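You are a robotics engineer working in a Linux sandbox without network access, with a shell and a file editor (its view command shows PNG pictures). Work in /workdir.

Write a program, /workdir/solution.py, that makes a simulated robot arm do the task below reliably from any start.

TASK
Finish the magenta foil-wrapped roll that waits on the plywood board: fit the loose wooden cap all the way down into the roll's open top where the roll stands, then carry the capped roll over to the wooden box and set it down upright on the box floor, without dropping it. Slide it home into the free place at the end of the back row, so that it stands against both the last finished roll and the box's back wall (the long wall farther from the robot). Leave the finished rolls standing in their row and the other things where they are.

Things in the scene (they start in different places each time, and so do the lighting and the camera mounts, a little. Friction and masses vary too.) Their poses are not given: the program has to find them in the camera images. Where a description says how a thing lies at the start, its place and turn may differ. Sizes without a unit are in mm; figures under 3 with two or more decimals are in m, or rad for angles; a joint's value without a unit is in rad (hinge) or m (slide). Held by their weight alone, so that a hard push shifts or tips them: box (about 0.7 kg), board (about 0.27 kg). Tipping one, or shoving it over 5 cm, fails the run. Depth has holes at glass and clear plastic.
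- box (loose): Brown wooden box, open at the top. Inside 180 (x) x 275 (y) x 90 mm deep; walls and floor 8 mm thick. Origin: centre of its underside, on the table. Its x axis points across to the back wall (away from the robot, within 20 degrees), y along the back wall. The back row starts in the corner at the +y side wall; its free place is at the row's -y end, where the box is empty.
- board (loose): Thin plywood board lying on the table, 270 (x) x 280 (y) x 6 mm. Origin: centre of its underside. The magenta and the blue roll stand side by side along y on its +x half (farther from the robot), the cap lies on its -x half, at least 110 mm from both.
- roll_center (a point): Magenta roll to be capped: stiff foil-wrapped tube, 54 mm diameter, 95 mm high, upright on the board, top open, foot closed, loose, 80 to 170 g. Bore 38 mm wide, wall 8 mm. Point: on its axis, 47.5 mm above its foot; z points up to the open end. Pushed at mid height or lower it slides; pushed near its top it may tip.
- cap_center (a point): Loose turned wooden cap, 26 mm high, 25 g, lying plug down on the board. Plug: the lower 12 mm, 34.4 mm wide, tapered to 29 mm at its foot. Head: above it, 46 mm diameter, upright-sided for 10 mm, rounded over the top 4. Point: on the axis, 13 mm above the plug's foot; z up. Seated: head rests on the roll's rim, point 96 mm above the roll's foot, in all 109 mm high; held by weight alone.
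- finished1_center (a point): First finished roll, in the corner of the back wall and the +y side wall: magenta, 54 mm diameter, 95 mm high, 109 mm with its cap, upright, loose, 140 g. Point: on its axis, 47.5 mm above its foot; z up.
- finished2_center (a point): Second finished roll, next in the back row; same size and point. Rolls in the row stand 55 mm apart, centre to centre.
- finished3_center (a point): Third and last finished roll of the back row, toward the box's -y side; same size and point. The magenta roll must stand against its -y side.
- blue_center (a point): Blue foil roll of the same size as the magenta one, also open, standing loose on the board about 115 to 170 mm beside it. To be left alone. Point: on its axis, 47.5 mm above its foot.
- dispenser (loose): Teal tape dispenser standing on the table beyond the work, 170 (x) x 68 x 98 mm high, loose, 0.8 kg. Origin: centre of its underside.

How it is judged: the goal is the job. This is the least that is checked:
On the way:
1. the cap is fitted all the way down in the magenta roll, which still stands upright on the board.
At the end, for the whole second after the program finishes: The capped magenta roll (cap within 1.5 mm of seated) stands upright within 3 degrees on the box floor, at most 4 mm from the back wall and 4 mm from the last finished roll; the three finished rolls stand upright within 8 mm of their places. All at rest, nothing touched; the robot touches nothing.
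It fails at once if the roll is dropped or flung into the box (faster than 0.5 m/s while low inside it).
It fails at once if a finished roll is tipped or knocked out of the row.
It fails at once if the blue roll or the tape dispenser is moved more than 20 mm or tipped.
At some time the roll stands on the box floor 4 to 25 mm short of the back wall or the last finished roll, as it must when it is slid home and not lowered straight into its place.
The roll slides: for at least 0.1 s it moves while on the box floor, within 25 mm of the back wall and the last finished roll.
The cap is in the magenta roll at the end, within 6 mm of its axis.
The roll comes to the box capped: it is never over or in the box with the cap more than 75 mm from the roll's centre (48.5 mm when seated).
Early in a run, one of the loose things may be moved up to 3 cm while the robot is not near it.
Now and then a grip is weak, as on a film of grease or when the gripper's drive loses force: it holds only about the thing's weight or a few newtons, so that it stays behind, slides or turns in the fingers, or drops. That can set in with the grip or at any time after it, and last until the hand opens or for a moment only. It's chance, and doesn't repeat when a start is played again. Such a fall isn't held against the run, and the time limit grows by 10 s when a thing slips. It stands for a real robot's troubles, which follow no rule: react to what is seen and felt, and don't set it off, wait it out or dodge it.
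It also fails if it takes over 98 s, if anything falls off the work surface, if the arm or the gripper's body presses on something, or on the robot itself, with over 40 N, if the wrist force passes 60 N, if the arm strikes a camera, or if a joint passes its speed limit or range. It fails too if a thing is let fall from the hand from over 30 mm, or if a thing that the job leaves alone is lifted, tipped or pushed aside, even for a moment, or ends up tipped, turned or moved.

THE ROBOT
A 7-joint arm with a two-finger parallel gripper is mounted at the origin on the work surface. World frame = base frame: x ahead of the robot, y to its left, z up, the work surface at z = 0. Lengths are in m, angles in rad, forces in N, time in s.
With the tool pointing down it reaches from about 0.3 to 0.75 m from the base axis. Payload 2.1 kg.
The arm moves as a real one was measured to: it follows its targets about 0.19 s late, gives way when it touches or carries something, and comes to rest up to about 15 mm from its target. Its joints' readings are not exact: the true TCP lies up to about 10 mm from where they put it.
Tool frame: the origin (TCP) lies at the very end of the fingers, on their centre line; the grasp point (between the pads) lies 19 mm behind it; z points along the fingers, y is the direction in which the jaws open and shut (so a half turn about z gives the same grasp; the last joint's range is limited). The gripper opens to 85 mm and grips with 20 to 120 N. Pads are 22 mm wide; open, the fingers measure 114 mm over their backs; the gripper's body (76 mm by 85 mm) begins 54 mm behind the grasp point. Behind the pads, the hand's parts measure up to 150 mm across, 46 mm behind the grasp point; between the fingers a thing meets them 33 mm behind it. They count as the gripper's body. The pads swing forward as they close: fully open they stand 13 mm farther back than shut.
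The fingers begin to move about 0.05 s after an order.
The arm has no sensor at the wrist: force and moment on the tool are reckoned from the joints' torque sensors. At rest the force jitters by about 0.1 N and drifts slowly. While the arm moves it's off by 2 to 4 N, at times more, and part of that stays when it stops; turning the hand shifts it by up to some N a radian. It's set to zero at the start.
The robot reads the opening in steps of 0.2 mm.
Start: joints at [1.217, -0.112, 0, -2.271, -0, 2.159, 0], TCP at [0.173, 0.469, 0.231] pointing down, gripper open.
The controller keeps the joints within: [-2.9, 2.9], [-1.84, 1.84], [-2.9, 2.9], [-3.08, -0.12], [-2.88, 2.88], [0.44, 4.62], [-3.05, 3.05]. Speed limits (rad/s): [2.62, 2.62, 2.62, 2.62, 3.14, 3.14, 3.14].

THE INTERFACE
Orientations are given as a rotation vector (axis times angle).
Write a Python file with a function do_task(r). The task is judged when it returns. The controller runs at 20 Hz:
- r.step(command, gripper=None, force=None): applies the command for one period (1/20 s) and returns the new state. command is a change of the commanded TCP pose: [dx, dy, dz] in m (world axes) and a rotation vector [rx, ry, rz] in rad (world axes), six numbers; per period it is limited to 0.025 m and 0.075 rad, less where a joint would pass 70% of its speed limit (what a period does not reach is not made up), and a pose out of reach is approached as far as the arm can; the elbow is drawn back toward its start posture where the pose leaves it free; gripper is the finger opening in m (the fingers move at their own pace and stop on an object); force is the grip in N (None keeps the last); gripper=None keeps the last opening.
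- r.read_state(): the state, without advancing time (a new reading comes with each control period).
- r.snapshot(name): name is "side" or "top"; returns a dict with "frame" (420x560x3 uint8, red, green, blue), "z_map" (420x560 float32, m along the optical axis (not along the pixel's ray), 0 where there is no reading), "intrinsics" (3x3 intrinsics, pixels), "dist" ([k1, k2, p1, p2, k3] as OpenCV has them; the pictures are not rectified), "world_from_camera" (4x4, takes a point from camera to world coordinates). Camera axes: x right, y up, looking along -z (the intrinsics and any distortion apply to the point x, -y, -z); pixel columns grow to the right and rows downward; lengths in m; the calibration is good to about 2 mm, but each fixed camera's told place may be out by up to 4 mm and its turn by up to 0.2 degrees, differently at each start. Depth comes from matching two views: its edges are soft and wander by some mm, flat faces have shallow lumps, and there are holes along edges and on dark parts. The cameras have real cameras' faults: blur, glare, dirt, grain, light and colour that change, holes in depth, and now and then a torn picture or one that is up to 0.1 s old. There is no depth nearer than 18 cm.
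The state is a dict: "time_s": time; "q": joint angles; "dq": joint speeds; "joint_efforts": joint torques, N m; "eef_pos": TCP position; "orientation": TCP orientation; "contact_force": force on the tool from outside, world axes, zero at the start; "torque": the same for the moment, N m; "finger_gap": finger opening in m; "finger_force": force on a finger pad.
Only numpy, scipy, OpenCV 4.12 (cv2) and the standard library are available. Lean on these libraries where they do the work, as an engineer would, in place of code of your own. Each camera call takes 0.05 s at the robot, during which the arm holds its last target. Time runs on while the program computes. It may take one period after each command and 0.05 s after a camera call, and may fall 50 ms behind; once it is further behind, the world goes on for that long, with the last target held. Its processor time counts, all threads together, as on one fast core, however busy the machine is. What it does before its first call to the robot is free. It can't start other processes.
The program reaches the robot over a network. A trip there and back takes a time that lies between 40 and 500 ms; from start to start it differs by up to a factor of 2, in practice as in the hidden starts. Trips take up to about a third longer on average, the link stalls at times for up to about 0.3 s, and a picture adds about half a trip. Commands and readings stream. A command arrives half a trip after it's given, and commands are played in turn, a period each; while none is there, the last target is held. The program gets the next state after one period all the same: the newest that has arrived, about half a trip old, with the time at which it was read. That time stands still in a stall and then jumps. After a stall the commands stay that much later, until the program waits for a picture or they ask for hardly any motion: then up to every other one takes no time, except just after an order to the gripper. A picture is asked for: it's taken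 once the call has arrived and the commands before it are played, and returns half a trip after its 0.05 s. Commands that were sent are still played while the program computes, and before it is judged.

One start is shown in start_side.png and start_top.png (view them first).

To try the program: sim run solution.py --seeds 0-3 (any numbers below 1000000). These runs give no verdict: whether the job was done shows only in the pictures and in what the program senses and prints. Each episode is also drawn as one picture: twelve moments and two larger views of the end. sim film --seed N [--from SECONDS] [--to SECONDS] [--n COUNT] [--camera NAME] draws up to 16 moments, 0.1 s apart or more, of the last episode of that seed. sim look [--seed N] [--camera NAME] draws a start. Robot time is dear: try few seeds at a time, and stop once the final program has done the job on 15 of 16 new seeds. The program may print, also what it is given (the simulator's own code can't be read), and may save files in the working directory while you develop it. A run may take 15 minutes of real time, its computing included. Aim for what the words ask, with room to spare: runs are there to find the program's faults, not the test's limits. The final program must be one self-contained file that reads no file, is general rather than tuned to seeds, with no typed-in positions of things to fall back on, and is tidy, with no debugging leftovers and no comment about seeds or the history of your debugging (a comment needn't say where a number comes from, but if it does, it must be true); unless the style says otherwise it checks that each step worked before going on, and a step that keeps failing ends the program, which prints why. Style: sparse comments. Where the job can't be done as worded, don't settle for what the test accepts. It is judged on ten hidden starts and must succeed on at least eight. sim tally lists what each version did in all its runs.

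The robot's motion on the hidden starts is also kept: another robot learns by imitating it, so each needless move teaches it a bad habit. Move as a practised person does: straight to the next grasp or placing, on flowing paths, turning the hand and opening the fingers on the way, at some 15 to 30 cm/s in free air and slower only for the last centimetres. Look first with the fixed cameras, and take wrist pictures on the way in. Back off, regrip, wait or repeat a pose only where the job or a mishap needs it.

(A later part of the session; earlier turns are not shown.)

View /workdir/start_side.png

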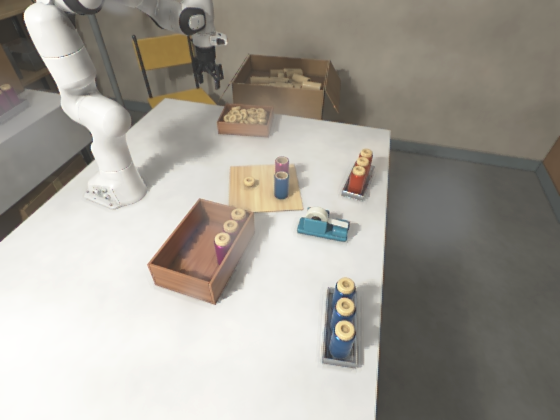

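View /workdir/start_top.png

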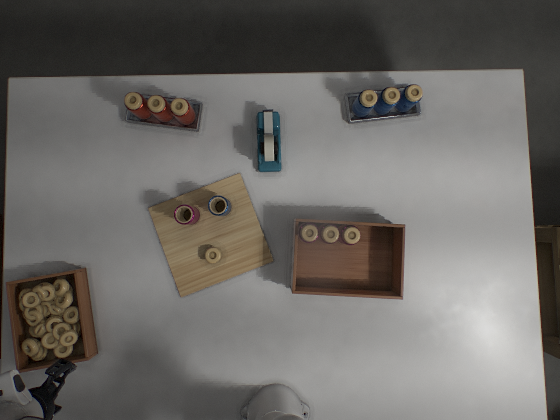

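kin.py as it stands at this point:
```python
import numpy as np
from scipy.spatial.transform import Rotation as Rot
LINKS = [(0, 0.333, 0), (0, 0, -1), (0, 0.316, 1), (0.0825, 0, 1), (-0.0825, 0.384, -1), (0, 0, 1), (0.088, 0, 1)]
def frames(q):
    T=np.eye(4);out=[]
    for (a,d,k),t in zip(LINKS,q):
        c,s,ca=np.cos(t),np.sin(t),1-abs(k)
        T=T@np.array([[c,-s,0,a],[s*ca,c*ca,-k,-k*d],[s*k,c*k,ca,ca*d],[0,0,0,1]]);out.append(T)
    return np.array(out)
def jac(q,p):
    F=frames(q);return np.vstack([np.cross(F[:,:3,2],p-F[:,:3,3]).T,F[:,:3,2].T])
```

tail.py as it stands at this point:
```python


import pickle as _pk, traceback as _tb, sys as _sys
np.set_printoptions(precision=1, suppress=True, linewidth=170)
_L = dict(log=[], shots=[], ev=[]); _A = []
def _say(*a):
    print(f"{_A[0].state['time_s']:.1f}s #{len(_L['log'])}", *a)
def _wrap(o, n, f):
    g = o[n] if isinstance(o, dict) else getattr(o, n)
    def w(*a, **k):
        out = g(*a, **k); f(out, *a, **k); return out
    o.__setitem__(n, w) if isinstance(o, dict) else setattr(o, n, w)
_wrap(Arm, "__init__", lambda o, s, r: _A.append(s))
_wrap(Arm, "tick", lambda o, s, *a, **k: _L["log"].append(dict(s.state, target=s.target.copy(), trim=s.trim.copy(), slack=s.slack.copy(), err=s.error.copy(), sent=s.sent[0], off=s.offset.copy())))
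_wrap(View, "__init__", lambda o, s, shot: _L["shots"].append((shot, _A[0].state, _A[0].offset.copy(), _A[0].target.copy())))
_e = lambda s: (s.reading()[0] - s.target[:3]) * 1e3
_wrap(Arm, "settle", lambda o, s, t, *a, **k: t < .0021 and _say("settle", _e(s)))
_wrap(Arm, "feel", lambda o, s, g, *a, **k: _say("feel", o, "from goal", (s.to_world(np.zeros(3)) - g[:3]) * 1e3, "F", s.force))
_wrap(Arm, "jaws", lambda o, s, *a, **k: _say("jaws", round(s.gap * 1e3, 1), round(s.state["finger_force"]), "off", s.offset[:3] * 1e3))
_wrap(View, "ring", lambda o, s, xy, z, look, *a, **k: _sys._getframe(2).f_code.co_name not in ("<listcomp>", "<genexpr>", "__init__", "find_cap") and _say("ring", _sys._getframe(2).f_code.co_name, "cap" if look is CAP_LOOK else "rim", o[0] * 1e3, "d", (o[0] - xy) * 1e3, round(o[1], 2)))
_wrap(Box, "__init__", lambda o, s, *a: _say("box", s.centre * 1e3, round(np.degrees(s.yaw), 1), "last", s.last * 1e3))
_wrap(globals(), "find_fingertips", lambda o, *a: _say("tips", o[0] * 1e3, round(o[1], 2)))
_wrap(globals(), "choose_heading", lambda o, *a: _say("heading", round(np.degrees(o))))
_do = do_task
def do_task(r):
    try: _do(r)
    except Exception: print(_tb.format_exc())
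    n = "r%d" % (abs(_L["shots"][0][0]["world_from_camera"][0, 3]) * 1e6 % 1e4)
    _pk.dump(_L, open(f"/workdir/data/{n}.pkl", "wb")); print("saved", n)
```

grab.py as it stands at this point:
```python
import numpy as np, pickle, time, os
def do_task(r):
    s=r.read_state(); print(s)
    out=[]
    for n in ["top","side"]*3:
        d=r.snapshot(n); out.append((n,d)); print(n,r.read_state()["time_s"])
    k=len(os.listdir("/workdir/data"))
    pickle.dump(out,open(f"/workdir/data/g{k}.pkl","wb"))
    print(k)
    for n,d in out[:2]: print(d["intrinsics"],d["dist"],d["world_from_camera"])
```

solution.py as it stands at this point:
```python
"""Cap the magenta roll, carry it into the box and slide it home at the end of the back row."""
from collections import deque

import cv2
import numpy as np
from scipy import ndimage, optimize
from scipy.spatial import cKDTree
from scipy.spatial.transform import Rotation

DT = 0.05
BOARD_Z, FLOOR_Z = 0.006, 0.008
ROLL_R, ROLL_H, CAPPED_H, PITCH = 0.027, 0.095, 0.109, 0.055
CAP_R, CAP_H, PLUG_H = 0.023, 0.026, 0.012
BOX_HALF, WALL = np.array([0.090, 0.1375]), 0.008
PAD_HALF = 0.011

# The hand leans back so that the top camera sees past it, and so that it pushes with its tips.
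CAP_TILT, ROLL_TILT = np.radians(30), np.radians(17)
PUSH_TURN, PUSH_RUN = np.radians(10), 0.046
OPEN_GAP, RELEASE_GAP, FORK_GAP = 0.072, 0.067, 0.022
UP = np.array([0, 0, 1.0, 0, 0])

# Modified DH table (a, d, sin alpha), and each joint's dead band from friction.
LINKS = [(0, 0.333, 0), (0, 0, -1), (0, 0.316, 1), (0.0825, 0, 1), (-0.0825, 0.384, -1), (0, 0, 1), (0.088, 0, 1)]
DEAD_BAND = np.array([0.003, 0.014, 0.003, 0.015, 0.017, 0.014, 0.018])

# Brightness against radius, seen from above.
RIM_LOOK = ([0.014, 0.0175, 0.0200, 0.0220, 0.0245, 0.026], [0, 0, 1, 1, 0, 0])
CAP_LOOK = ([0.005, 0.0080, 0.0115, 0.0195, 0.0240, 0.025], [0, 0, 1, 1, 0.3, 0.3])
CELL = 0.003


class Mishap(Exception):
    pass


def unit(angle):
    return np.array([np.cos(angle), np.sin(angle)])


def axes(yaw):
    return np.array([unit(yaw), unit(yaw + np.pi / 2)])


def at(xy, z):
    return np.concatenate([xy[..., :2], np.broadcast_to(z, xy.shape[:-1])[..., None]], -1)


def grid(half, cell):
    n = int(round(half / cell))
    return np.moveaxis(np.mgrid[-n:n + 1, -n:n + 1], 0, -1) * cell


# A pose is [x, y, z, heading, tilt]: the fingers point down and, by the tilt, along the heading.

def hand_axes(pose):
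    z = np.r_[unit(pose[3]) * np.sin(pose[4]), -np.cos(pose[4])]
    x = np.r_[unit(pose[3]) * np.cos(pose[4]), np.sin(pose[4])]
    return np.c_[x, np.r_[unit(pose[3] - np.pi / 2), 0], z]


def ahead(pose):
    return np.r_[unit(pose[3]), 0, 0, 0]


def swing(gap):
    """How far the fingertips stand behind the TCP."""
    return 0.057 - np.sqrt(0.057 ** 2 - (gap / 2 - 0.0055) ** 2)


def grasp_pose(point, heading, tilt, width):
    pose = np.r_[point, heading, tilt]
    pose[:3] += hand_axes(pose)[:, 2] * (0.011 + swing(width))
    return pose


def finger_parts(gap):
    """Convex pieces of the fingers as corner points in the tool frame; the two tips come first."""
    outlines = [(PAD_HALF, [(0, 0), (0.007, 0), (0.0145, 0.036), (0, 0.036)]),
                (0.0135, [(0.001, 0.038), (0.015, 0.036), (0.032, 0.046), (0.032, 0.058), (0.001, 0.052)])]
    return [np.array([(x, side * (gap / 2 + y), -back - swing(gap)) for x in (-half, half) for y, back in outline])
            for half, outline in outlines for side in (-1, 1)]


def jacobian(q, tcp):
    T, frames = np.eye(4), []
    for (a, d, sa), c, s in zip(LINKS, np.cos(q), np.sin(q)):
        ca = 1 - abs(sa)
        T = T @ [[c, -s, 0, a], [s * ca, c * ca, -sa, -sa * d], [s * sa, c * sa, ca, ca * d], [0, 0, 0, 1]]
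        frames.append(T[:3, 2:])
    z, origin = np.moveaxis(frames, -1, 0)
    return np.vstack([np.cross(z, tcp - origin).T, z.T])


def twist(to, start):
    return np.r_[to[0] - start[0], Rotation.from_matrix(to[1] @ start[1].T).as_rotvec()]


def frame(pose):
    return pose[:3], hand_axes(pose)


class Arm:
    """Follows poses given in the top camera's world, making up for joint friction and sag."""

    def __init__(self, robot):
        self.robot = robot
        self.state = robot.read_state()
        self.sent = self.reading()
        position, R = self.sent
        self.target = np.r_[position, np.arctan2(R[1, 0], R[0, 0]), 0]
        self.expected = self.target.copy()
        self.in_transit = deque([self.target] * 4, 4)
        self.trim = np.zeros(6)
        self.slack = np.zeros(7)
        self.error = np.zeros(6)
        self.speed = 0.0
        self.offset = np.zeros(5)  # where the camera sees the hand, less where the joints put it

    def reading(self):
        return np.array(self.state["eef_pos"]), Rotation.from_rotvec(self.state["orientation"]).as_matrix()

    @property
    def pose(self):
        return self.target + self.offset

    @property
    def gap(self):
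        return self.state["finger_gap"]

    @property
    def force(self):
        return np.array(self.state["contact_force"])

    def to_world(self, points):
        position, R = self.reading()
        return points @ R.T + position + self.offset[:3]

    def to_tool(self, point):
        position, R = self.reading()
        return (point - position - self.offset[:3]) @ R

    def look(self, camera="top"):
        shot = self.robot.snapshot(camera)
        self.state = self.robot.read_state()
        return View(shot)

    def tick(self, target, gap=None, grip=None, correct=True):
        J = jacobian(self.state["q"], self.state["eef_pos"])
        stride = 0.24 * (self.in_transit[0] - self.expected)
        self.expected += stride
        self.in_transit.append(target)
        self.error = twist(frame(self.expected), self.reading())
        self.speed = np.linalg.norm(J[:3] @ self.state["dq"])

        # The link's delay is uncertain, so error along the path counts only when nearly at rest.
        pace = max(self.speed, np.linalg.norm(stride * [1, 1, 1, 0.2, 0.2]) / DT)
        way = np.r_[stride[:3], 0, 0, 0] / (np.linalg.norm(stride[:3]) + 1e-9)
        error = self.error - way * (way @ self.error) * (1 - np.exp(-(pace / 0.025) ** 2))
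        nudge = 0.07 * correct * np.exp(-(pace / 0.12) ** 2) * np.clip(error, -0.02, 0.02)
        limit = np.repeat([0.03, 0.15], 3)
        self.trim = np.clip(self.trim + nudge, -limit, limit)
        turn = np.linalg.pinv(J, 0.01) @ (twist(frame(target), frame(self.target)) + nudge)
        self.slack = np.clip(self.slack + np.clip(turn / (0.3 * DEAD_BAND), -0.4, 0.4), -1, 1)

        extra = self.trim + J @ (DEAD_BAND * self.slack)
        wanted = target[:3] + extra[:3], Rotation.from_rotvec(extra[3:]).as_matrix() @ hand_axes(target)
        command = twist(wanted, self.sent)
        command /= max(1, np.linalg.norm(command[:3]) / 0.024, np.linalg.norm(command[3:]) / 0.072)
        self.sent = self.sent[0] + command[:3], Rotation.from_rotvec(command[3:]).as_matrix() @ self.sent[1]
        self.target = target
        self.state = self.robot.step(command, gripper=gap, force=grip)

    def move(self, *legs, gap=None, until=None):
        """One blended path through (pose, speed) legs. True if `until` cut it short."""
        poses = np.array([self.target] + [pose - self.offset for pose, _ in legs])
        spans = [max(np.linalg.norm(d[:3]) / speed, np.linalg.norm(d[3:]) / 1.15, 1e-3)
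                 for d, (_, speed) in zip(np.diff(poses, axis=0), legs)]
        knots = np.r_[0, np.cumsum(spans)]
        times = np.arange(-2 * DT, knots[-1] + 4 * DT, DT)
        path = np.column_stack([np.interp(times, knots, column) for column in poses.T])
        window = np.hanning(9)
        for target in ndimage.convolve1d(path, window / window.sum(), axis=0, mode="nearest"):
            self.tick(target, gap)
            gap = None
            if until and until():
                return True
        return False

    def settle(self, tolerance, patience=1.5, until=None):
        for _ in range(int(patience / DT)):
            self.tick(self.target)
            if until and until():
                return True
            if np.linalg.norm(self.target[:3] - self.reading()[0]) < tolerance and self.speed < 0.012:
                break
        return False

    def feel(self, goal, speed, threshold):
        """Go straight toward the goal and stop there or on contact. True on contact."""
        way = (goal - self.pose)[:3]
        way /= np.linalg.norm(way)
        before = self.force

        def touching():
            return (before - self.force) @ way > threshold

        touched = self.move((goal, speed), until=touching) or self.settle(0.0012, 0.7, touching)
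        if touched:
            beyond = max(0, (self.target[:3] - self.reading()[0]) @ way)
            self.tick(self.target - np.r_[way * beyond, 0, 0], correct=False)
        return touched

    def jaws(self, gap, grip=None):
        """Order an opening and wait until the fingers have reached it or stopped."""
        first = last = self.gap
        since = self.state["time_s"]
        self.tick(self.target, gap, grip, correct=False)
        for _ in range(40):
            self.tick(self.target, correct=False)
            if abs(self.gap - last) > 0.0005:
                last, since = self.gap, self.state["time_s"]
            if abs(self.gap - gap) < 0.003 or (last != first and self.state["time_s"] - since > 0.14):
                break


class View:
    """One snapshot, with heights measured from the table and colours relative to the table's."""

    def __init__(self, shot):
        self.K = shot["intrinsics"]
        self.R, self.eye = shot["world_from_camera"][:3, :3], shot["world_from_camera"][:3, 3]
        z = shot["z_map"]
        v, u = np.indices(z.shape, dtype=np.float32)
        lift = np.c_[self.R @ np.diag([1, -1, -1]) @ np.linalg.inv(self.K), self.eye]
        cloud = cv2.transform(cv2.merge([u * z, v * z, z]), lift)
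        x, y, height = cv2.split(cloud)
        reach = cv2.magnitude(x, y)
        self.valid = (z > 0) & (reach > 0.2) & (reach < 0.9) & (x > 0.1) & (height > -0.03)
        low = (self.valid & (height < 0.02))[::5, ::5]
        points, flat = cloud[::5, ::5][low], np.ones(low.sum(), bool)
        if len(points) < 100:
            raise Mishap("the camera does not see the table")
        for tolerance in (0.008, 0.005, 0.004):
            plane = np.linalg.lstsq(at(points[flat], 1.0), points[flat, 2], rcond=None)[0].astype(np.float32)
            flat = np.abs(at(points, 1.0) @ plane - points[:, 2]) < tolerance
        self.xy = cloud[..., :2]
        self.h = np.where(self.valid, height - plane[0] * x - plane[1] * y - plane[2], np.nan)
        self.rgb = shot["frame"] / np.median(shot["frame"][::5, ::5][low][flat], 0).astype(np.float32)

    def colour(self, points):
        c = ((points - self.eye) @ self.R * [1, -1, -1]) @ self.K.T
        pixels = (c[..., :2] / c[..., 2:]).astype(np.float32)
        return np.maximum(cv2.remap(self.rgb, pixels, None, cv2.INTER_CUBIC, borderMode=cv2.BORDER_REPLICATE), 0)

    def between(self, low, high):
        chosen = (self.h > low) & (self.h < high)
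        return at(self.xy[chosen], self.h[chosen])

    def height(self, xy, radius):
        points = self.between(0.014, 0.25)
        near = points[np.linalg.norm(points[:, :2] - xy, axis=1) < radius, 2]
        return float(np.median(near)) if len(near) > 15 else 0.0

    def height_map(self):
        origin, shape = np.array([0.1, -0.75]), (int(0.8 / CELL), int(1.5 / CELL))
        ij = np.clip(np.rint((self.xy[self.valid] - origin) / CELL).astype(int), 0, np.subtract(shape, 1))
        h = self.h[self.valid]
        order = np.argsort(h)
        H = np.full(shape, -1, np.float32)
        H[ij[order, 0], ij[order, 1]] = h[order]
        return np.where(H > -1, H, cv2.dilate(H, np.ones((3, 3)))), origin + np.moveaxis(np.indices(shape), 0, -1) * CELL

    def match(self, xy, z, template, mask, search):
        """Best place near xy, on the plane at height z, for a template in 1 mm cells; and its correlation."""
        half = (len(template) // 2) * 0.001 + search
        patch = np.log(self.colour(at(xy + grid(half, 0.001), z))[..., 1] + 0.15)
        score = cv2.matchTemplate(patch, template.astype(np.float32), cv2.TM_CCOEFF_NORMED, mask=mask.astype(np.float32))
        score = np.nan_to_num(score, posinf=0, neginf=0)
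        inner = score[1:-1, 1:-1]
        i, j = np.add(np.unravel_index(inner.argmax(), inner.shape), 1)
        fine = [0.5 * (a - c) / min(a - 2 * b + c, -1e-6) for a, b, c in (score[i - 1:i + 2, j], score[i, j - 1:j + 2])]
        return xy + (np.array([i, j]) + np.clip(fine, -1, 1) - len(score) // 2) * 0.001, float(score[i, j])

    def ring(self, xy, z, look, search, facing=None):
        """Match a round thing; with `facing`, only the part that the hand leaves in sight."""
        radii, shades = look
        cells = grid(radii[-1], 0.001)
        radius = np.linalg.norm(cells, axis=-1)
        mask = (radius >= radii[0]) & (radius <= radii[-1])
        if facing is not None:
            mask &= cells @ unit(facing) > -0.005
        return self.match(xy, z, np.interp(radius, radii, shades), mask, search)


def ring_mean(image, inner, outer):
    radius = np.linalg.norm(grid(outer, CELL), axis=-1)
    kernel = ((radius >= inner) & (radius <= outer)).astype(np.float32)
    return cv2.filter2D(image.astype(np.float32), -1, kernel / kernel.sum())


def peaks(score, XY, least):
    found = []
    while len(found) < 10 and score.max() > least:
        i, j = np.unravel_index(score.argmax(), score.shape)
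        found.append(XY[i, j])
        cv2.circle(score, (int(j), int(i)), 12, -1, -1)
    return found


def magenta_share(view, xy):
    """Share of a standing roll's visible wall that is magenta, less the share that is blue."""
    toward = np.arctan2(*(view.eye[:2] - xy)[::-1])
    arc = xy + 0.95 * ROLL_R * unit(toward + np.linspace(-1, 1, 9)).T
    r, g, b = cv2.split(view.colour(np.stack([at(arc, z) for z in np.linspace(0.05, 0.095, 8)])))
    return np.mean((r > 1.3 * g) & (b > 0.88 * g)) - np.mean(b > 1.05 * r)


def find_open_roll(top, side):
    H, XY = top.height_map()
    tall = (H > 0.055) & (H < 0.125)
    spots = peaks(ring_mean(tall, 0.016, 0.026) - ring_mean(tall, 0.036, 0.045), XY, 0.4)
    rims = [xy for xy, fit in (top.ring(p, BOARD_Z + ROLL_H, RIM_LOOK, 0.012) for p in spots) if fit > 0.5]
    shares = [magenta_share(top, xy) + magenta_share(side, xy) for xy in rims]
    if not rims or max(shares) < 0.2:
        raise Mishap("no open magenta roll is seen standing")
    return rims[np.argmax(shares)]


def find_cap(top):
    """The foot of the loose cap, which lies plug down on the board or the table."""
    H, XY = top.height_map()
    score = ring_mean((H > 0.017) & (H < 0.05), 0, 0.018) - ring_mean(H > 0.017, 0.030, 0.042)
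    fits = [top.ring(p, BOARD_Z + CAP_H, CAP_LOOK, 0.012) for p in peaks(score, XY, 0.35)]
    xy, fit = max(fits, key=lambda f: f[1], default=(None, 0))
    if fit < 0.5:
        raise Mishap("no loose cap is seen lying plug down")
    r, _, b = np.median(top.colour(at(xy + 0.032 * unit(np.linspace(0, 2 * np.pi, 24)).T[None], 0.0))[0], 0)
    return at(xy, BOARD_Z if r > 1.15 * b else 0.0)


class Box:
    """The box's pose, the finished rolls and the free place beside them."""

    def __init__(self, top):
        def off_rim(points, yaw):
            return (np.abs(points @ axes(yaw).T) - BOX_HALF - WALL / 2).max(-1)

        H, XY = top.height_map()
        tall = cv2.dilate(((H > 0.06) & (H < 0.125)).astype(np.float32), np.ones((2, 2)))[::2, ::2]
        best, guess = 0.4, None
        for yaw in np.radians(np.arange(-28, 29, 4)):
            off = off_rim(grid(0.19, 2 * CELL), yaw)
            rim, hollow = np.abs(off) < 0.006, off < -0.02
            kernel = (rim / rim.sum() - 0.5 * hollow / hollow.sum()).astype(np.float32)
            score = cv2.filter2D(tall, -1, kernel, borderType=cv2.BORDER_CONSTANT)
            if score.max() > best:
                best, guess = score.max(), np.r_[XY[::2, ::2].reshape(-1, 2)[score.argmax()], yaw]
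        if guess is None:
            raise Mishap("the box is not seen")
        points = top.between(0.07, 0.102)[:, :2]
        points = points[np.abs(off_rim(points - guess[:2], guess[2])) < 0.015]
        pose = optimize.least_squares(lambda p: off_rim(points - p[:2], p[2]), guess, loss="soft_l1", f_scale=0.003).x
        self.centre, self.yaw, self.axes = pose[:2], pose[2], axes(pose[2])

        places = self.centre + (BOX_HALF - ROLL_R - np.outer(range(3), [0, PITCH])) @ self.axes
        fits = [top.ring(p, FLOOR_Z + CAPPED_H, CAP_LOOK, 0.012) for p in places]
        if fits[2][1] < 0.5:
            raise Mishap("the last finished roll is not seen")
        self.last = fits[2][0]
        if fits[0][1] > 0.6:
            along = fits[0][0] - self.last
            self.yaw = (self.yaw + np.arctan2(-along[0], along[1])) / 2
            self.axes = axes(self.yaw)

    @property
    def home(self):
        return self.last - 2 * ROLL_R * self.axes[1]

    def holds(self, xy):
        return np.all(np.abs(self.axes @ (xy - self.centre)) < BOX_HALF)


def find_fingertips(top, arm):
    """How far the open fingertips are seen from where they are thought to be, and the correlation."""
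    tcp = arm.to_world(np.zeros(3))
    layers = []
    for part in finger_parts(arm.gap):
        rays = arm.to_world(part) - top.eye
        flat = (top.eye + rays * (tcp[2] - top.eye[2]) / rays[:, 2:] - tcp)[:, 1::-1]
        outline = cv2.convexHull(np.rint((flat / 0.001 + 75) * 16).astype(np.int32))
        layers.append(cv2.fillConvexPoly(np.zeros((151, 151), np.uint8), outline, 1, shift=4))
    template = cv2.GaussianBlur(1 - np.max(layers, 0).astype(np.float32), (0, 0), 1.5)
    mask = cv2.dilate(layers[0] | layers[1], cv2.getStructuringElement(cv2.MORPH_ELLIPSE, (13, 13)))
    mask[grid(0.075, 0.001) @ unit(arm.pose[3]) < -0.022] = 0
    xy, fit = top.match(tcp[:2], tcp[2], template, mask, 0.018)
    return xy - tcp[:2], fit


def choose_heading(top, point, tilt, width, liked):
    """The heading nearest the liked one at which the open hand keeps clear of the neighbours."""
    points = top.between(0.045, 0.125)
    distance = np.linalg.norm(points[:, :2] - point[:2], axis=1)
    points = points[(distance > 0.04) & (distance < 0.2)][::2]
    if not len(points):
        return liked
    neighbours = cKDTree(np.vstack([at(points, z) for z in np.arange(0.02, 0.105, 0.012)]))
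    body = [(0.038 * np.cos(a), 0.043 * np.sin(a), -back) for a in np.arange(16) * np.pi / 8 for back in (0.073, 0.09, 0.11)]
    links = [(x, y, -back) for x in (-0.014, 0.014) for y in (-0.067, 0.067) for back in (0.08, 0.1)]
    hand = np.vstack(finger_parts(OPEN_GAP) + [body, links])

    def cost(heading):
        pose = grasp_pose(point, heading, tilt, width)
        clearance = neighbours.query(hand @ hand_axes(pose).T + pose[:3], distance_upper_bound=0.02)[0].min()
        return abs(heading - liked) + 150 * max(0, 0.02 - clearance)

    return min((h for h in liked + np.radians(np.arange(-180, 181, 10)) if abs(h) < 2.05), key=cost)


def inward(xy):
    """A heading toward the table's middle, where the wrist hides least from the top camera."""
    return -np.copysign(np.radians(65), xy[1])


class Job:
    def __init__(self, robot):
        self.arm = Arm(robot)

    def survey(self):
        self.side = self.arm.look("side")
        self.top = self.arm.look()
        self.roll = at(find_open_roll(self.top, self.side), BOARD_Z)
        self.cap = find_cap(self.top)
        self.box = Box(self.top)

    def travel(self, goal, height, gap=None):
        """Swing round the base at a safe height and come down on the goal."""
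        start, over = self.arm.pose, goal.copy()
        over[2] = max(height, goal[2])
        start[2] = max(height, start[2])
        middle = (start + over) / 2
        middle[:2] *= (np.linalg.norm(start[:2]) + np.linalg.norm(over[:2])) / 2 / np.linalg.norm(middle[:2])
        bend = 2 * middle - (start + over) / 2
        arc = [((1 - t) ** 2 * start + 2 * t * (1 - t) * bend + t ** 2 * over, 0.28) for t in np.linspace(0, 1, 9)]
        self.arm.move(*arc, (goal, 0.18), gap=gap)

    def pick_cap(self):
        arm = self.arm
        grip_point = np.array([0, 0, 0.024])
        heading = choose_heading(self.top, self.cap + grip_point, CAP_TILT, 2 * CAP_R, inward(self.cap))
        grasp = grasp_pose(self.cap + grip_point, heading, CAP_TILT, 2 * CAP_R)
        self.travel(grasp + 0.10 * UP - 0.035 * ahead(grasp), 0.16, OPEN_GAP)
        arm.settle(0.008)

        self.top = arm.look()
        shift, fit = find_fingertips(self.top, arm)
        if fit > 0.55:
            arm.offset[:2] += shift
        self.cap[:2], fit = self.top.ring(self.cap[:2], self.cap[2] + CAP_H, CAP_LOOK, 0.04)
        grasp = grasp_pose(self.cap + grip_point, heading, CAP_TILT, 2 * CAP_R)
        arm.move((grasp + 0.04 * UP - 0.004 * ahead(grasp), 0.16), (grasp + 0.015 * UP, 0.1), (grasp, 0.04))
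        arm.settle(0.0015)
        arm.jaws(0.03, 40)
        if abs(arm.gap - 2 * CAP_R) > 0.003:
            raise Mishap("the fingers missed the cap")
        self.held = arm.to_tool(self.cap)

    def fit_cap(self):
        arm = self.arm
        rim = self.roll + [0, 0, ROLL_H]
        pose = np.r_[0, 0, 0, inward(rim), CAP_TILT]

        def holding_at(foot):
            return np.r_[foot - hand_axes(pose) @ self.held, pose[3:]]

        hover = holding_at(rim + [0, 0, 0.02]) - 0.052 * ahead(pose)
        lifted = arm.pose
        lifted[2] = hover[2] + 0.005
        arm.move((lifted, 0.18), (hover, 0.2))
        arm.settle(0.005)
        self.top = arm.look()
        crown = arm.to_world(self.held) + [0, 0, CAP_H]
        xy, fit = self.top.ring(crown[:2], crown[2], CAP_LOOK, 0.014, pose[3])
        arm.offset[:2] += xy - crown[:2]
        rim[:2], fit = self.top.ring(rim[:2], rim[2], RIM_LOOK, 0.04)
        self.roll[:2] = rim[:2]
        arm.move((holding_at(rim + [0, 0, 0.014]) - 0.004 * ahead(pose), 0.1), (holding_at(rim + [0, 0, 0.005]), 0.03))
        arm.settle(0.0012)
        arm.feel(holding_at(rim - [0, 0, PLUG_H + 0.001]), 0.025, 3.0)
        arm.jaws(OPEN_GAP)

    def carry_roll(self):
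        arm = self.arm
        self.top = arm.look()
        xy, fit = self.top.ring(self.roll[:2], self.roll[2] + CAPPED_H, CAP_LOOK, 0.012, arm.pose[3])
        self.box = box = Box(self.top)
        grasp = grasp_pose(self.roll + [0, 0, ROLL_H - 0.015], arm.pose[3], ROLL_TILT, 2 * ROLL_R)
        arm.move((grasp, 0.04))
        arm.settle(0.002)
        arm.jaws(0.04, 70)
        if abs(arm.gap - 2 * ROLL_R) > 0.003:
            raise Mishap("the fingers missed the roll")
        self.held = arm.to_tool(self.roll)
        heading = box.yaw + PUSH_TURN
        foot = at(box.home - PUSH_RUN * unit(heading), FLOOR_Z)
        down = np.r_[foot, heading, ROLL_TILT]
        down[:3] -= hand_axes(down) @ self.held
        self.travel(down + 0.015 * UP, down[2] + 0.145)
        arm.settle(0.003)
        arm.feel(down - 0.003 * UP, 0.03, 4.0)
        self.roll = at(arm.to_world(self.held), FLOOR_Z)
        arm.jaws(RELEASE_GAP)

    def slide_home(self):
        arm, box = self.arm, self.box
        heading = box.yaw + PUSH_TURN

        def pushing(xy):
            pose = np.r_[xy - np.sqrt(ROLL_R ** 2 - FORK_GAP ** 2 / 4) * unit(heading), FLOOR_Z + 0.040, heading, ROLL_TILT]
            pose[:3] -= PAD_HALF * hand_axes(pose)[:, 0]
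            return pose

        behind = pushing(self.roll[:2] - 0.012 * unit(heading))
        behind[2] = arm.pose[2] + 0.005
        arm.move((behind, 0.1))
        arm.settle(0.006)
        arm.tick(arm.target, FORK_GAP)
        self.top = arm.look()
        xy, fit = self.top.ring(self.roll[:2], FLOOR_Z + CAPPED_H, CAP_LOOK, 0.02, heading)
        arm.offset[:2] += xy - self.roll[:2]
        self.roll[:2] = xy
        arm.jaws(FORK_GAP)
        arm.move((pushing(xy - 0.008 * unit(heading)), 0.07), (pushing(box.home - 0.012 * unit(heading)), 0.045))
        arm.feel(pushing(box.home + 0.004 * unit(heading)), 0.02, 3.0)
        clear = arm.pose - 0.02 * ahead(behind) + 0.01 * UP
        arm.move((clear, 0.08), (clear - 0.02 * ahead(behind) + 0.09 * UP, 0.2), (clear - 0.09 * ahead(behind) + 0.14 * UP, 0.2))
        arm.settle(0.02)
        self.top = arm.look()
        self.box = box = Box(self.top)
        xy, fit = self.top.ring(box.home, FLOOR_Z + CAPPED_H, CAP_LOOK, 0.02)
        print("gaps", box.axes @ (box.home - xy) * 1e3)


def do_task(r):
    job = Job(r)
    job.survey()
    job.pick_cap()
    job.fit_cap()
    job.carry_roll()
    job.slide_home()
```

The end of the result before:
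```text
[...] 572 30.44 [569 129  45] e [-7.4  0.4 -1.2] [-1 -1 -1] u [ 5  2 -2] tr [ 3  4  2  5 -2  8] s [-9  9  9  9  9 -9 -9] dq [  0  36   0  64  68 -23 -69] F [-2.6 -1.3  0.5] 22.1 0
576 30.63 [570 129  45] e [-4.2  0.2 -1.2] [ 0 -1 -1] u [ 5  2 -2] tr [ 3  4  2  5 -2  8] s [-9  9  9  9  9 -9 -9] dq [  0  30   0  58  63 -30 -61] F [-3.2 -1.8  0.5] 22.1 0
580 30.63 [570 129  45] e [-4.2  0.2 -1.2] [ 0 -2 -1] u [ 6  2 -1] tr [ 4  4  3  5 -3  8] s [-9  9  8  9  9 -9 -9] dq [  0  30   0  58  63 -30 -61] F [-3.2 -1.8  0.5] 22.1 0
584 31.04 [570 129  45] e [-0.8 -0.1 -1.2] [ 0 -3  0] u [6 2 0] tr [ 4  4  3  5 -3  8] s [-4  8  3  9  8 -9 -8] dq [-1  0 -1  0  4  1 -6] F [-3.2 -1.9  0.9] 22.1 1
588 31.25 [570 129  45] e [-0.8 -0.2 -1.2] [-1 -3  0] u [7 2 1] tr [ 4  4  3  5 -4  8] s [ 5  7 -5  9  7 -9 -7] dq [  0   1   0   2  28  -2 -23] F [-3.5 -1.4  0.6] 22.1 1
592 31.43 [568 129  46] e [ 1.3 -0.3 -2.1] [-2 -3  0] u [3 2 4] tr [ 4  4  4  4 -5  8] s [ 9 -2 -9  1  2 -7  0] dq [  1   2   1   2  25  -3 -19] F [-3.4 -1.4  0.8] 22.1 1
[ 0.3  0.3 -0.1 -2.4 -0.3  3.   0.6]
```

```bash
cd /workdir; cat > v9.py <<'E'
from solution import *
import pickle,sys
class Rb:
    def __init__(s,st): s.st=st
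    def read_state(s): return s.st
rows=[]
for n in sys.argv[1:]:
    d=pickle.load(open(f"data/{n}.pkl","rb"));ims=[]
    S=[(t,s) for t,_,s in d[1]] if n[0]=="p" else [x[:2] for x in d["shots"][2:5]]
    for t,s in S:
        a=Arm(Rb(s));v=View(t);sh,fit=find_fingertips(v,a);a.offset[:2]=sh
        tcp=a.to_world(np.zeros(3));A=-axes(a.pose[3]);c=.0003
        im=np.clip(v.colour(at(tcp[:2]+grid(.075,c)@A,tcp[2]))[...,::-1]**.7*220,0,255).astype(np.uint8).copy()
        for part in finger_parts(a.gap):
            rays=a.to_world(part)-v.eye;f=((v.eye+rays*(tcp[2]-v.eye[2])/rays[:,2:]-tcp)[:,:2]@A.T)[:,::-1]/c+250
            cv2.polylines(im,[cv2.convexHull(f.astype(np.int32))],True,(0,255,0))
        ims.append(im[60:])
    rows.append(np.hstack(ims))
cv2.imwrite("/tmp/d.png",np.vstack(rows))
E
python3 v9.py p4939 r6665 r2727
```

View /tmp/d.png

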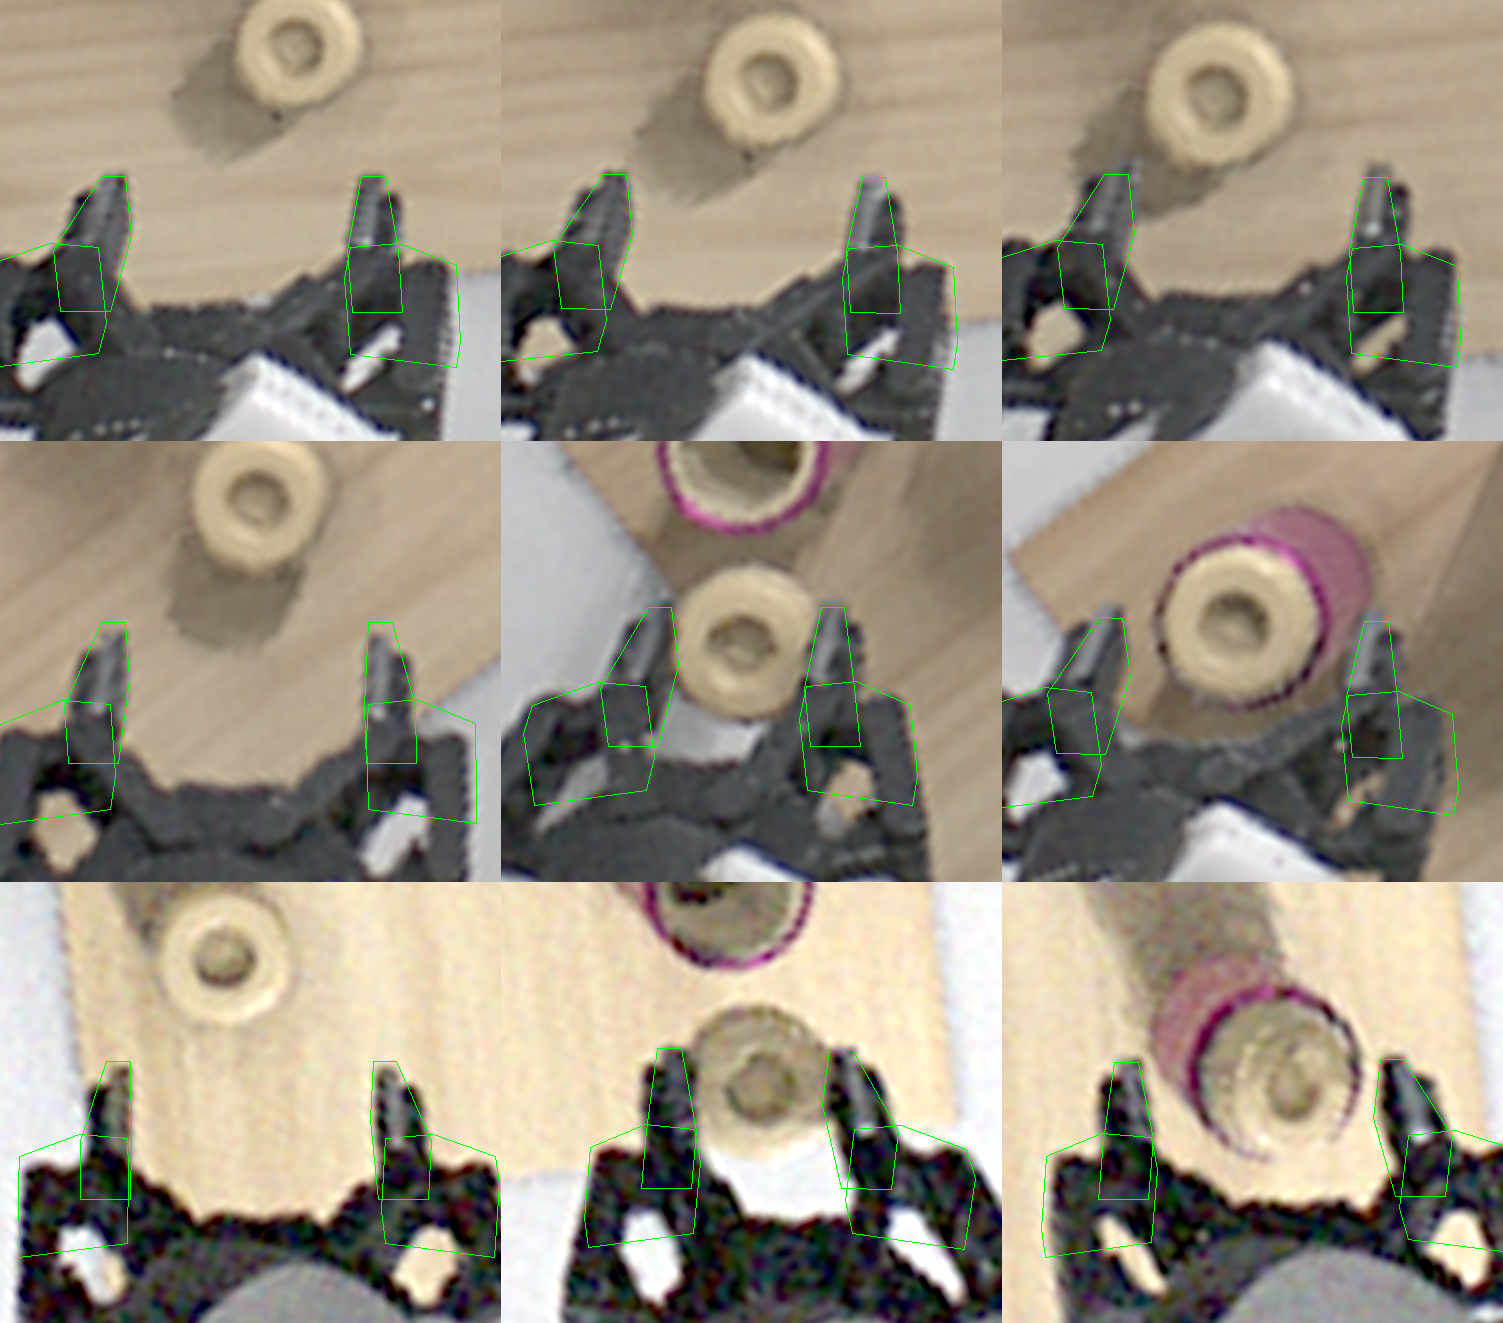

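```bash
cd /workdir; cat > hm.py <<'E'
from solution import *
import pickle,sys
np.set_printoptions(precision=1,suppress=True,linewidth=200)
class Rb:
    def __init__(s,st): s.st=st
    def read_state(s): return s.st
def parts(gap,p):
    g,s=gap/2*1e3+p[0],swing(gap)*1e3
    O=[(11,[(g,s),(g+p[1],s),(g+p[2],s+10),(g+p[2],s+45),(g,s+38)]),
       (13.5,[(g+5,s+p[3]),(g+p[4],s+p[5]),(g+p[4],s+60),(g+5,s+52)]),
       (p[10],[(g+p[6],s+p[7]),(g+p[6]+8,s+p[7]),(18,105),(p[11],100)]),
       (30,[(0,p[8]),(p[9],p[8]),(42,110),(0,110)])]
    return [np.array([(x,sd*y,-b) for x in (-h,h) for y,b in o])/1e3 for h,o in O for sd in (-1,1)]
def render(v,a,p,z=1):
    tcp=a.to_world(np.zeros(3));im=np.zeros((161*3,161*3),np.uint8)
    for part in parts(a.gap,p):
        rays=a.to_world(part)-v.eye;f=(v.eye+rays*(tcp[2]-v.eye[2])/rays[:,2:]-tcp)[:,1::-1]
        cv2.fillConvexPoly(im,cv2.convexHull(np.rint(((f/.001+80)*3+1)*16).astype(np.int32)),255,cv2.LINE_AA,4)
    return cv2.resize(im,(161,161),interpolation=cv2.INTER_AREA).astype(np.float32)/255
def fit(v,a,patch,p):
    sil=render(v,a,p);T=cv2.GaussianBlur(1-sil,(0,0),1.3)
    m=cv2.morphologyEx((sil>.5).astype(np.uint8),cv2.MORPH_GRADIENT,cv2.getStructuringElement(cv2.MORPH_ELLIPSE,(15,15)))
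    m[grid(.08,.001)@unit(a.pose[3])<-.045]=0
    sc=cv2.matchTemplate(patch,T,cv2.TM_CCOEFF_NORMED,mask=m.astype(np.float32));sc=cv2.resize(sc,None,fx=5,fy=5,interpolation=cv2.INTER_CUBIC)
    return (np.array(np.unravel_index(sc.argmax(),sc.shape))-len(sc)//2)/5,sc.max()
D=[]
for n in "p4939 p5513 r6665 r2727".split():
    d=pickle.load(open(f"data/{n}.pkl","rb"))
    for t,s in [(t,s) for t,_,s in d[1]] if n[0]=="p" else [x[:2] for x in d["shots"][2:5]]:
        a=Arm(Rb(s));v=View(t);tcp=a.to_world(np.zeros(3))
        D.append((v,a,np.log(np.minimum(v.colour(at(tcp[:2]+grid(.098,.001),tcp[2]))[...,0],.8)+.15)))
p=np.array([0,7,12,42,31,44,3,41,76,20,19.5,6])
for d in D: print(*fit(*d,p))
o=optimize.minimize(lambda x:-np.mean([fit(*D[i],x)[1] for i in (0,1,2,3,6,7,9,10)])+1e-4*((x-p)**2).sum(),p,method="Powell",options=dict(maxfev=700,xtol=.1));print(o.x,o.fun)
for d in D: print(*fit(*d,o.x))
E
time python3 hm.py
```

```text
[-8.4 -2.4] 0.7266456
[-8.2 -2.8] 0.71014184
[-6.6 -3.6] 0.65055937
[-7.2  8.6] 0.67435056
[-5.6  9.4] 0.5993576
[-5.8  9.4] 0.5651128
[-4.4  0.4] 0.740101
[-8.6 -1.4] 0.71132666
[-8.6  0.4] 0.68918085
[0.  1.6] 0.70165616
[2.4 3.6] 0.67217386
[0.6 1.4] 0.6875926
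[ 0.8  5.6 12.  43.1 30.3 42.7  4.3 45.3 91.9 19.7 20.8  3.9] -0.8395614121608209
[-8.8 -1.8] 0.9155465
[-8.6 -2.4] 0.9066328
[-7.6 -2.6] 0.85238385
[-8.6  6.6] 0.81815577
[-6.8  8.2] 0.6815672
[-6.4  9.4] 0.54278076
[-4.4  0.4] 0.9253094
[-8.8 -0.2] 0.8141537
[-9.4  1.4] 0.7429825
[-0.2  1.4] 0.89762
[1.6 2.6] 0.8157749
[0.4 1.2] 0.8711248

real	0m36.180s
user	0m36.208s
sys	0m0.200s
```

```bash
cd /workdir; python3 - <<'E'
s=open("solution.py").read()
a=s.index("    def tick(");b=s.index("        wanted = target[:3] + extra")
s=s[:a]+'''    def tick(self, target, gap=None, grip=None, correct=True):
        J = jacobian(self.state["q"], self.state["eef_pos"])
        velocity = J @ self.state["dq"]
        self.speed = np.linalg.norm(velocity[:3])
        stride = G[0] * (self.in_transit[0] - self.expected)
        self.expected += stride
        self.in_transit.append(target)
        self.error = twist(frame(self.expected), self.reading())

        # The link's delay is uncertain, so error along the path counts only when nearly at rest.
        pace = max(self.speed, np.linalg.norm(stride * [1, 1, 1, 0.2, 0.2]) / DT)
        way = np.r_[stride[:3], 0, 0, 0] / (np.linalg.norm(stride[:3]) + 1e-9)
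        error = self.error - way * (way @ self.error) * (1 - np.exp(-(pace / G[1]) ** 2))
        gain = np.repeat([G[2], G[3]], 3) * correct * np.exp(-(pace / G[4]) ** 2)
        nudge = gain * np.clip(error - self.unanswered, -0.02, 0.02)
        self.unanswered = (1 - G[5]) * self.unanswered + nudge
        self.trim = np.clip(self.trim + nudge, -TRIM_LIMIT, TRIM_LIMIT)

        # Lead each joint by its friction in the way it is to turn, the elbow's own drift included.
        inverse = np.linalg.pinv(J, 0.01)
        drift = self.state["dq"] - inverse @ velocity
        turn = inverse @ (twist(frame(target), frame(self.target)) + G[6] * nudge) + drift * DT
        self.lead = np.clip(self.lead + np.clip(turn / G[7], -G[8], G[8]), -1, 1)
        stiffness = np.diag(JOINT_STIFFNESS) + J.T * TOOL_STIFFNESS @ J
        extra = self.trim + J @ np.linalg.solve(stiffness, G[9] * FRICTION * self.lead + J[2] * self.weight)

'''+s[b:]
s=s.replace("DEAD_BAND = np.array([0.003, 0.014, 0.003, 0.015, 0.017, 0.014, 0.018])","""JOINT_STIFFNESS = np.array([40, 30, 50, 25, 35, 25, 10.0])
TOOL_STIFFNESS = np.repeat([170, 9.5], 3)
FRICTION = np.array([0.24, 0.68, 0.3, 0.7, 0.76, 0.63, 0.33])
TRIM_LIMIT = np.repeat([0.03, 0.15], 3)
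G = np.array([.35, .02, .08, .04, .1, .1, 1, .003, .5, .85])""")
s=s.replace("self.slack = np.zeros(7)","self.unanswered = np.zeros(6)\n        self.lead = np.zeros(7)\n        self.weight = 1.0").replace("[self.target] * 4, 4","[self.target] * 6, 6")
open("solution.py","w").write(s)
E
sed -i 's/slack=s.slack.copy()/slack=s.lead.copy(), sentR=s.sent[1]/' tail.py
cat > fake.py <<'E'
import os;os.environ["OMP_NUM_THREADS"]="1"
from solution import *
import solution
from kin import frames
np.set_printoptions(precision=4,suppress=True,linewidth=200)
Kq=np.array([40,30,50,25,35,25,10.]);Dq=np.array([4,6,5,5,3,2,1.])
def fk(q):
    T=frames(q)[-1];return T[:3,3]+.2804*T[:3,2],T[:3,:3]
class F:
    def __init__(s,seed):
        g=s.g=np.random.default_rng(seed);s.q=np.array([1.217,-.112,0,-2.271,0,2.159,0]);s.u=s.q.copy();s.f=s.q.copy();s.C=fk(s.q);s.dq=np.zeros(7);s.t=0
        s.fr=np.array([0.24, 0.68, 0.3, 0.75, 0.76, 0.63, 0.33])*g.uniform(.7,1.35,7);s.b=g.normal(size=7)*.25*s.fr;s.Q=deque([s.st()]*g.integers(3,6));s.kx=g.uniform(140,210)
    def st(s):
        p,R=fk(s.q);return dict(time_s=s.t,q=s.q.copy(),dq=s.dq+s.g.normal(size=7)*.0015,eef_pos=p,orientation=cv2.Rodrigues(R)[0].ravel() if 0 else Rotation.from_matrix(R).as_rotvec())
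    def read_state(s): return s.Q[0]
    def step(s,c,**k):
        s.C=s.C[0]+c[:3],Rotation.from_rotvec(c[3:]).as_matrix()@s.C[1]
        x=fk(s.u);J=jacobian(s.u,x[0]);Ji=np.linalg.pinv(J);n=np.zeros(7);n[2]=-.08*s.u[2]
        s.u+=Ji@twist(s.C,x)+n-Ji@J@n;s.u+=Ji@twist(s.C,fk(s.u))
        A=J[:3].T@J[:3];B=J[3:].T@J[3:];h=.025
        K=s.kx*A+9.5*B+np.diag(Kq);M=.8*(.7*A+np.diag([1.2,1.8,1.2,.8,.1,.1,.1]));G=M/h+7*A+3*B+1.25*np.diag(Dq)+h*K;v=s.dq
        for i in range(2):
            s.f+=(s.u-s.f)*.6;r=K@(s.f-s.q)+M@v/h+s.b-J[2]
            for it in range(4):
                for j in range(7):
                    z=r[j]-G[j]@v+G[j,j]*v[j];v[j]=(z-min(max(z,-s.fr[j]),s.fr[j]))/G[j,j]
            s.q+=h*v
        s.t+=.05;s.Q.append(s.st());return s.Q.popleft()
def run(arg):
    seed,g=arg;solution.G[:]=g
    f=F(seed);a=Arm(f);sg=(-1)**seed;p=np.array([f.g.uniform(.44,.55),sg*f.g.uniform(.12,.36),.12,-sg*1.1,.52]);o=[]
    def S(n):
        e=[]
        for i in range(n): a.tick(a.target);e.append(np.linalg.norm(fk(f.q)[0]-a.target[:3])*1e3)
        o.append(np.sqrt(np.mean(np.square(e[8:]))))
    a.move((p,.28));S(12)
    g=p-.1*UP+.035*ahead(p);a.move((g+.04*UP,.16),(g+.015*UP,.1),(g,.04));S(16)
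    h=g+.115*UP+[.12,f.g.uniform(-.08,.08),0,0,0];a.move((g+.12*UP,.18),(h,.2));S(12)
    h=h+.052*ahead(h);a.move((h-.006*UP-.004*ahead(h),.1),(h-.015*UP,.03));S(20)
    a.move((h-.03*UP,.025));S(12)
    a.move((h-.055*UP-[0,0,0,0,.22],.04));S(36)
    b=np.array([f.g.uniform(.48,.62),-sg*.17-.05,.23,f.g.uniform(-.2,.5),.3]);a.move((a.target+.15*UP,.2),(b,.28));S(12)
    a.move((b-.13*UP,.18),(b-.15*UP,.03));S(20)
    return o
if __name__=="__main__":
    from multiprocessing import Pool
    import time
    P=Pool(4);W=np.array([.3,1,.3,2,2,1,.3,1])
    def ev(g):
        o=np.array(P.map(run,[(s,g) for s in range(12)]));r=np.sqrt((o**2).mean(0));return r@W/W.sum(),r,o.max(0)
    g=solution.G.copy();best=ev(g);print(g,*best);rng=np.random.default_rng(0);t=time.time()
    while time.time()-t<600:
        c=g*np.exp(rng.normal(size=10)*np.array([.2,.5,.4,.6,.5,.4,.5,.5,.3,.08])*(rng.random(10)<.4));c[8]=min(c[8],.7);c[0]=min(c[0],1);e=ev(c)
        if e[0]<best[0]: g,best=c,e;print(g,round(best[0],2),flush=True)
    print(*best)
E
python3 fake.py
```

```text
[0.35  0.02  0.08  0.04  0.1   0.1   1.    0.003 0.5   0.85 ] 1.7729568362600165 [5.0373 2.4051 5.0094 1.5591 0.7215 1.0855 3.065  2.0211] [6.7212 4.0149 6.8214 2.3084 1.4231 1.8483 4.5064 2.9654]
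[0.35   0.0099 0.08   0.0724 0.1    0.1    1.     0.0016 0.5    0.8933] 1.7
[0.35   0.0133 0.0614 0.0724 0.1    0.1    1.     0.0016 0.5251 0.8055] 1.7
[0.35   0.0133 0.0614 0.0724 0.1533 0.1    1.     0.0016 0.4683 0.8055] 1.61
[0.2845 0.0133 0.0614 0.0747 0.1533 0.0579 1.     0.0016 0.5089 0.8055] 1.56
[0.369  0.0112 0.0614 0.0747 0.1409 0.0579 1.8828 0.0016 0.5089 0.8055] 1.52
[0.5225 0.0211 0.0772 0.0747 0.1561 0.0579 1.3016 0.0016 0.5352 0.777 ] 1.51
[0.5225 0.0123 0.0631 0.0401 0.1561 0.0579 1.3016 0.0016 0.5305 0.8031] 1.51
[0.4474 0.0123 0.0631 0.0401 0.1561 0.0398 1.9436 0.0016 0.4196 0.8629] 1.42
[0.4474 0.016  0.1159 0.0401 0.161  0.0398 2.6382 0.0016 0.4196 0.8095] 1.42
[0.5166 0.0494 0.1159 0.0256 0.1069 0.0398 2.6382 0.0015 0.4196 0.8095] 1.37
[0.5166 0.0494 0.1159 0.0256 0.1069 0.0398 2.6382 0.0008 0.4406 0.8129] 1.35
[0.4965 0.0494 0.1159 0.0256 0.1069 0.018  2.6382 0.0008 0.4406 0.8297] 1.34
[0.6181 0.0494 0.1002 0.0256 0.0758 0.018  2.6382 0.0007 0.4406 0.8297] 1.29
[0.7107 0.0494 0.1002 0.0256 0.0713 0.018  2.6382 0.0005 0.4938 0.8297] 1.28
[0.7107 0.0436 0.1002 0.0449 0.0713 0.018  2.6382 0.0002 0.4938 0.8297] 1.28
[0.763  0.0436 0.0795 0.0449 0.0713 0.018  2.7244 0.0001 0.4938 0.857 ] 1.26
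[0.763  0.0436 0.0795 0.0449 0.0713 0.0145 2.7244 0.0001 0.5772 0.857 ] 1.24
[0.763  0.0436 0.0753 0.0389 0.0713 0.0104 2.7244 0.0001 0.6525 0.857 ] 1.23
[0.763  0.0436 0.0753 0.0389 0.0788 0.0178 2.7244 0.0001 0.7    0.857 ] 1.22
[0.763  0.0436 0.0753 0.0389 0.0788 0.012  3.095  0.     0.7    0.857 ] 1.2
[0.7241 0.0401 0.0753 0.0389 0.087  0.012  2.5633 0.     0.7    0.8494] 1.2
[0.7241 0.0401 0.0753 0.0374 0.0998 0.012  1.505  0.     0.7    0.8494] 1.2
[0.8363 0.0401 0.0753 0.0374 0.0998 0.012  1.505  0.     0.7    0.8494] 1.19
[0.8363 0.0455 0.0721 0.0374 0.1321 0.0133 2.1738 0.     0.7    0.8361] 1.19
[0.8363 0.0455 0.0721 0.0374 0.1321 0.0176 2.1738 0.     0.6971 0.8361] 1.18
[0.8363 0.0455 0.0721 0.0374 0.1321 0.0176 2.1738 0.     0.7    0.8361] 1.18
[0.8295 0.0455 0.0721 0.0374 0.1321 0.0176 2.1738 0.     0.7    0.8361] 1.18
[0.8295 0.0361 0.0721 0.0374 0.1321 0.017  2.1738 0.     0.7    0.8361] 1.15
[0.8295 0.0361 0.0721 0.0374 0.1321 0.017  2.1738 0.     0.7    0.8361] 1.15
1.1455560867727352 [4.6814 1.1977 4.1877 0.9067 0.5604 0.7468 2.3272 0.8124] [6.4284 1.8715 6.6655 1.509  1.1692 1.1421 2.873  1.1541]
```

```bash
cd /workdir; cat > v10.py <<'E'
from solution import *
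import pickle,sys
np.set_printoptions(precision=1,suppress=True,linewidth=200)
def edges(v,xy,z,search):
    cells=grid(.026,.001);c=cells@[1,1j];r=abs(c)
    w=np.exp(-((r-.009)/.0012)**2)*2+np.exp(-((r-.023)/.0015)**2);k=w/w.sum()*np.exp(2j*np.angle(c))
    p=np.log(v.colour(at(xy+grid(.026+search,.001),z)).mean(-1)+.15)
    gx,gy=np.gradient(cv2.GaussianBlur(p,(0,0),1));g=gx+1j*gy;f=g**2/(abs(g)**2+.015**2)
    sc=cv2.matchTemplate(np.dstack([f.real,f.imag]).astype(np.float32),np.dstack([k.real,k.imag]).astype(np.float32),cv2.TM_CCORR)
    sc=cv2.resize(sc,None,fx=5,fy=5,interpolation=cv2.INTER_CUBIC)
    return (np.array(np.unravel_index(sc.argmax(),sc.shape))-len(sc)//2)/5,round(float(sc.max()),2)
def plane(v,xy):
    P=v.between(.09,.15);P=P[np.linalg.norm(P[:,:2]-xy,axis=1)<.017];c=np.linalg.lstsq(at(P[:,:2]-xy,1.),P[:,2],rcond=None)[0];return len(P),np.degrees(c[:2]),round(c[2]*1e3,1)
def side_roll(s,xy,z0):
    r,g,b=cv2.split(s.rgb);m=(r>1.5*g)&(b>.95*g)&(s.h>z0+.01)&(s.h<z0+.075)&(np.linalg.norm(s.xy-xy,axis=-1)<.055)
    A=axes(np.arctan2(*(xy-s.eye[:2])[::-1]));P=(s.xy[m]-xy)@A.T
    lat=np.percentile(P[:,1],[8,92]).mean();mid=abs(P[:,1]-lat)<.014
    return m.sum(),np.array([np.median(P[mid,0])+.026,lat])*1e3
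for k in range(6):
    o=pickle.load(open(f"data/g{k}.pkl","rb"));t=View(o[0][1]);s=View(o[1][1]);c=find_cap(t);b=Box(t);r=find_open_roll(t,s)
    print(k,c[2],edges(t,c[:2],.029,.03),edges(t,b.last,.114,.02),"none",edges(t,c[:2]+[-.07,0],.03,.02)[1],edges(t,r,.1,.02)[1],plane(t,b.last),side_roll(s,r,.006),side_roll(View(o[3][1]),r,.006))
for n,h,r in (("r2727",[.5645,-.2543],[.5868,-.204]),("r6665",[.5948,.2585],[.625,.2154])):
    S=pickle.load(open(f"data/{n}.pkl","rb"))["shots"]
    e=edges(View(S[4][0]),np.array(r),.112,.012)
    print(edges(View(S[3][0]),np.array(h),.142,.014),e,plane(View(S[4][0]),r+e[0]/1e3))
E
python3 v10.py
```

```text
0 0.006 (array([1.6, 1.2]), 0.68) (array([0.4, 0.8]), 0.84) none 0.1 0.53 (135, array([ 6. , -0.8]), np.float64(111.8)) (np.int64(196), array([ 4.1, -2.6])) (np.int64(203), array([ 5.2, -2.2]))
1 0.006 (array([-2.4, -0.6]), 0.65) (array([0.6, 0.6]), 0.83) none 0.08 0.57 (148, array([0.5, 3.9]), np.float64(113.8)) (np.int64(220), array([1.3, 5. ])) (np.int64(231), array([1.4, 4.7]))
2 0.006 (array([-0.8,  1.6]), 0.66) (array([0.4, 0.8]), 0.78) none 0.1 0.46 (131, array([-1.6,  3.4]), np.float64(113.6)) (np.int64(173), array([-0.3, -5. ])) (np.int64(176), array([-0.3, -4.5]))
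3 0.006 (array([-1.4,  1.4]), 0.75) (array([-0.2, -0.4]), 0.84) none 0.11 0.53 (133, array([ 1.5, -4.5]), np.float64(111.5)) (np.int64(202), array([ 1.2, -1.1])) (np.int64(192), array([ 1.3, -0.4]))
4 0.006 (array([-0.8,  2.4]), 0.66) (array([-0.2,  0.4]), 0.76) none 0.05 0.57 (131, array([6.5, 5.7]), np.float64(112.0)) (np.int64(109), array([5.2, 0.2])) (np.int64(103), array([ 4.4, -0.7]))
5 0.006 (array([-2.4,  0.6]), 0.65) (array([0.6, 1.4]), 0.81) none 0.07 0.56 (137, array([ 3.6, 13.7]), np.float64(109.4)) (np.int64(213), array([-3.5,  3.3])) (np.int64(206), array([-5. ,  1.3]))
(array([-0.2,  3.6]), 0.5) (array([ 1.2, -5.8]), 0.43) (106, array([-28.9,  35.9]), np.float64(116.9))
(array([-0.2,  0.6]), 0.62) (array([-2.4, -2.6]), 0.75) (132, array([ 6.2, -7. ]), np.float64(108.8))
```

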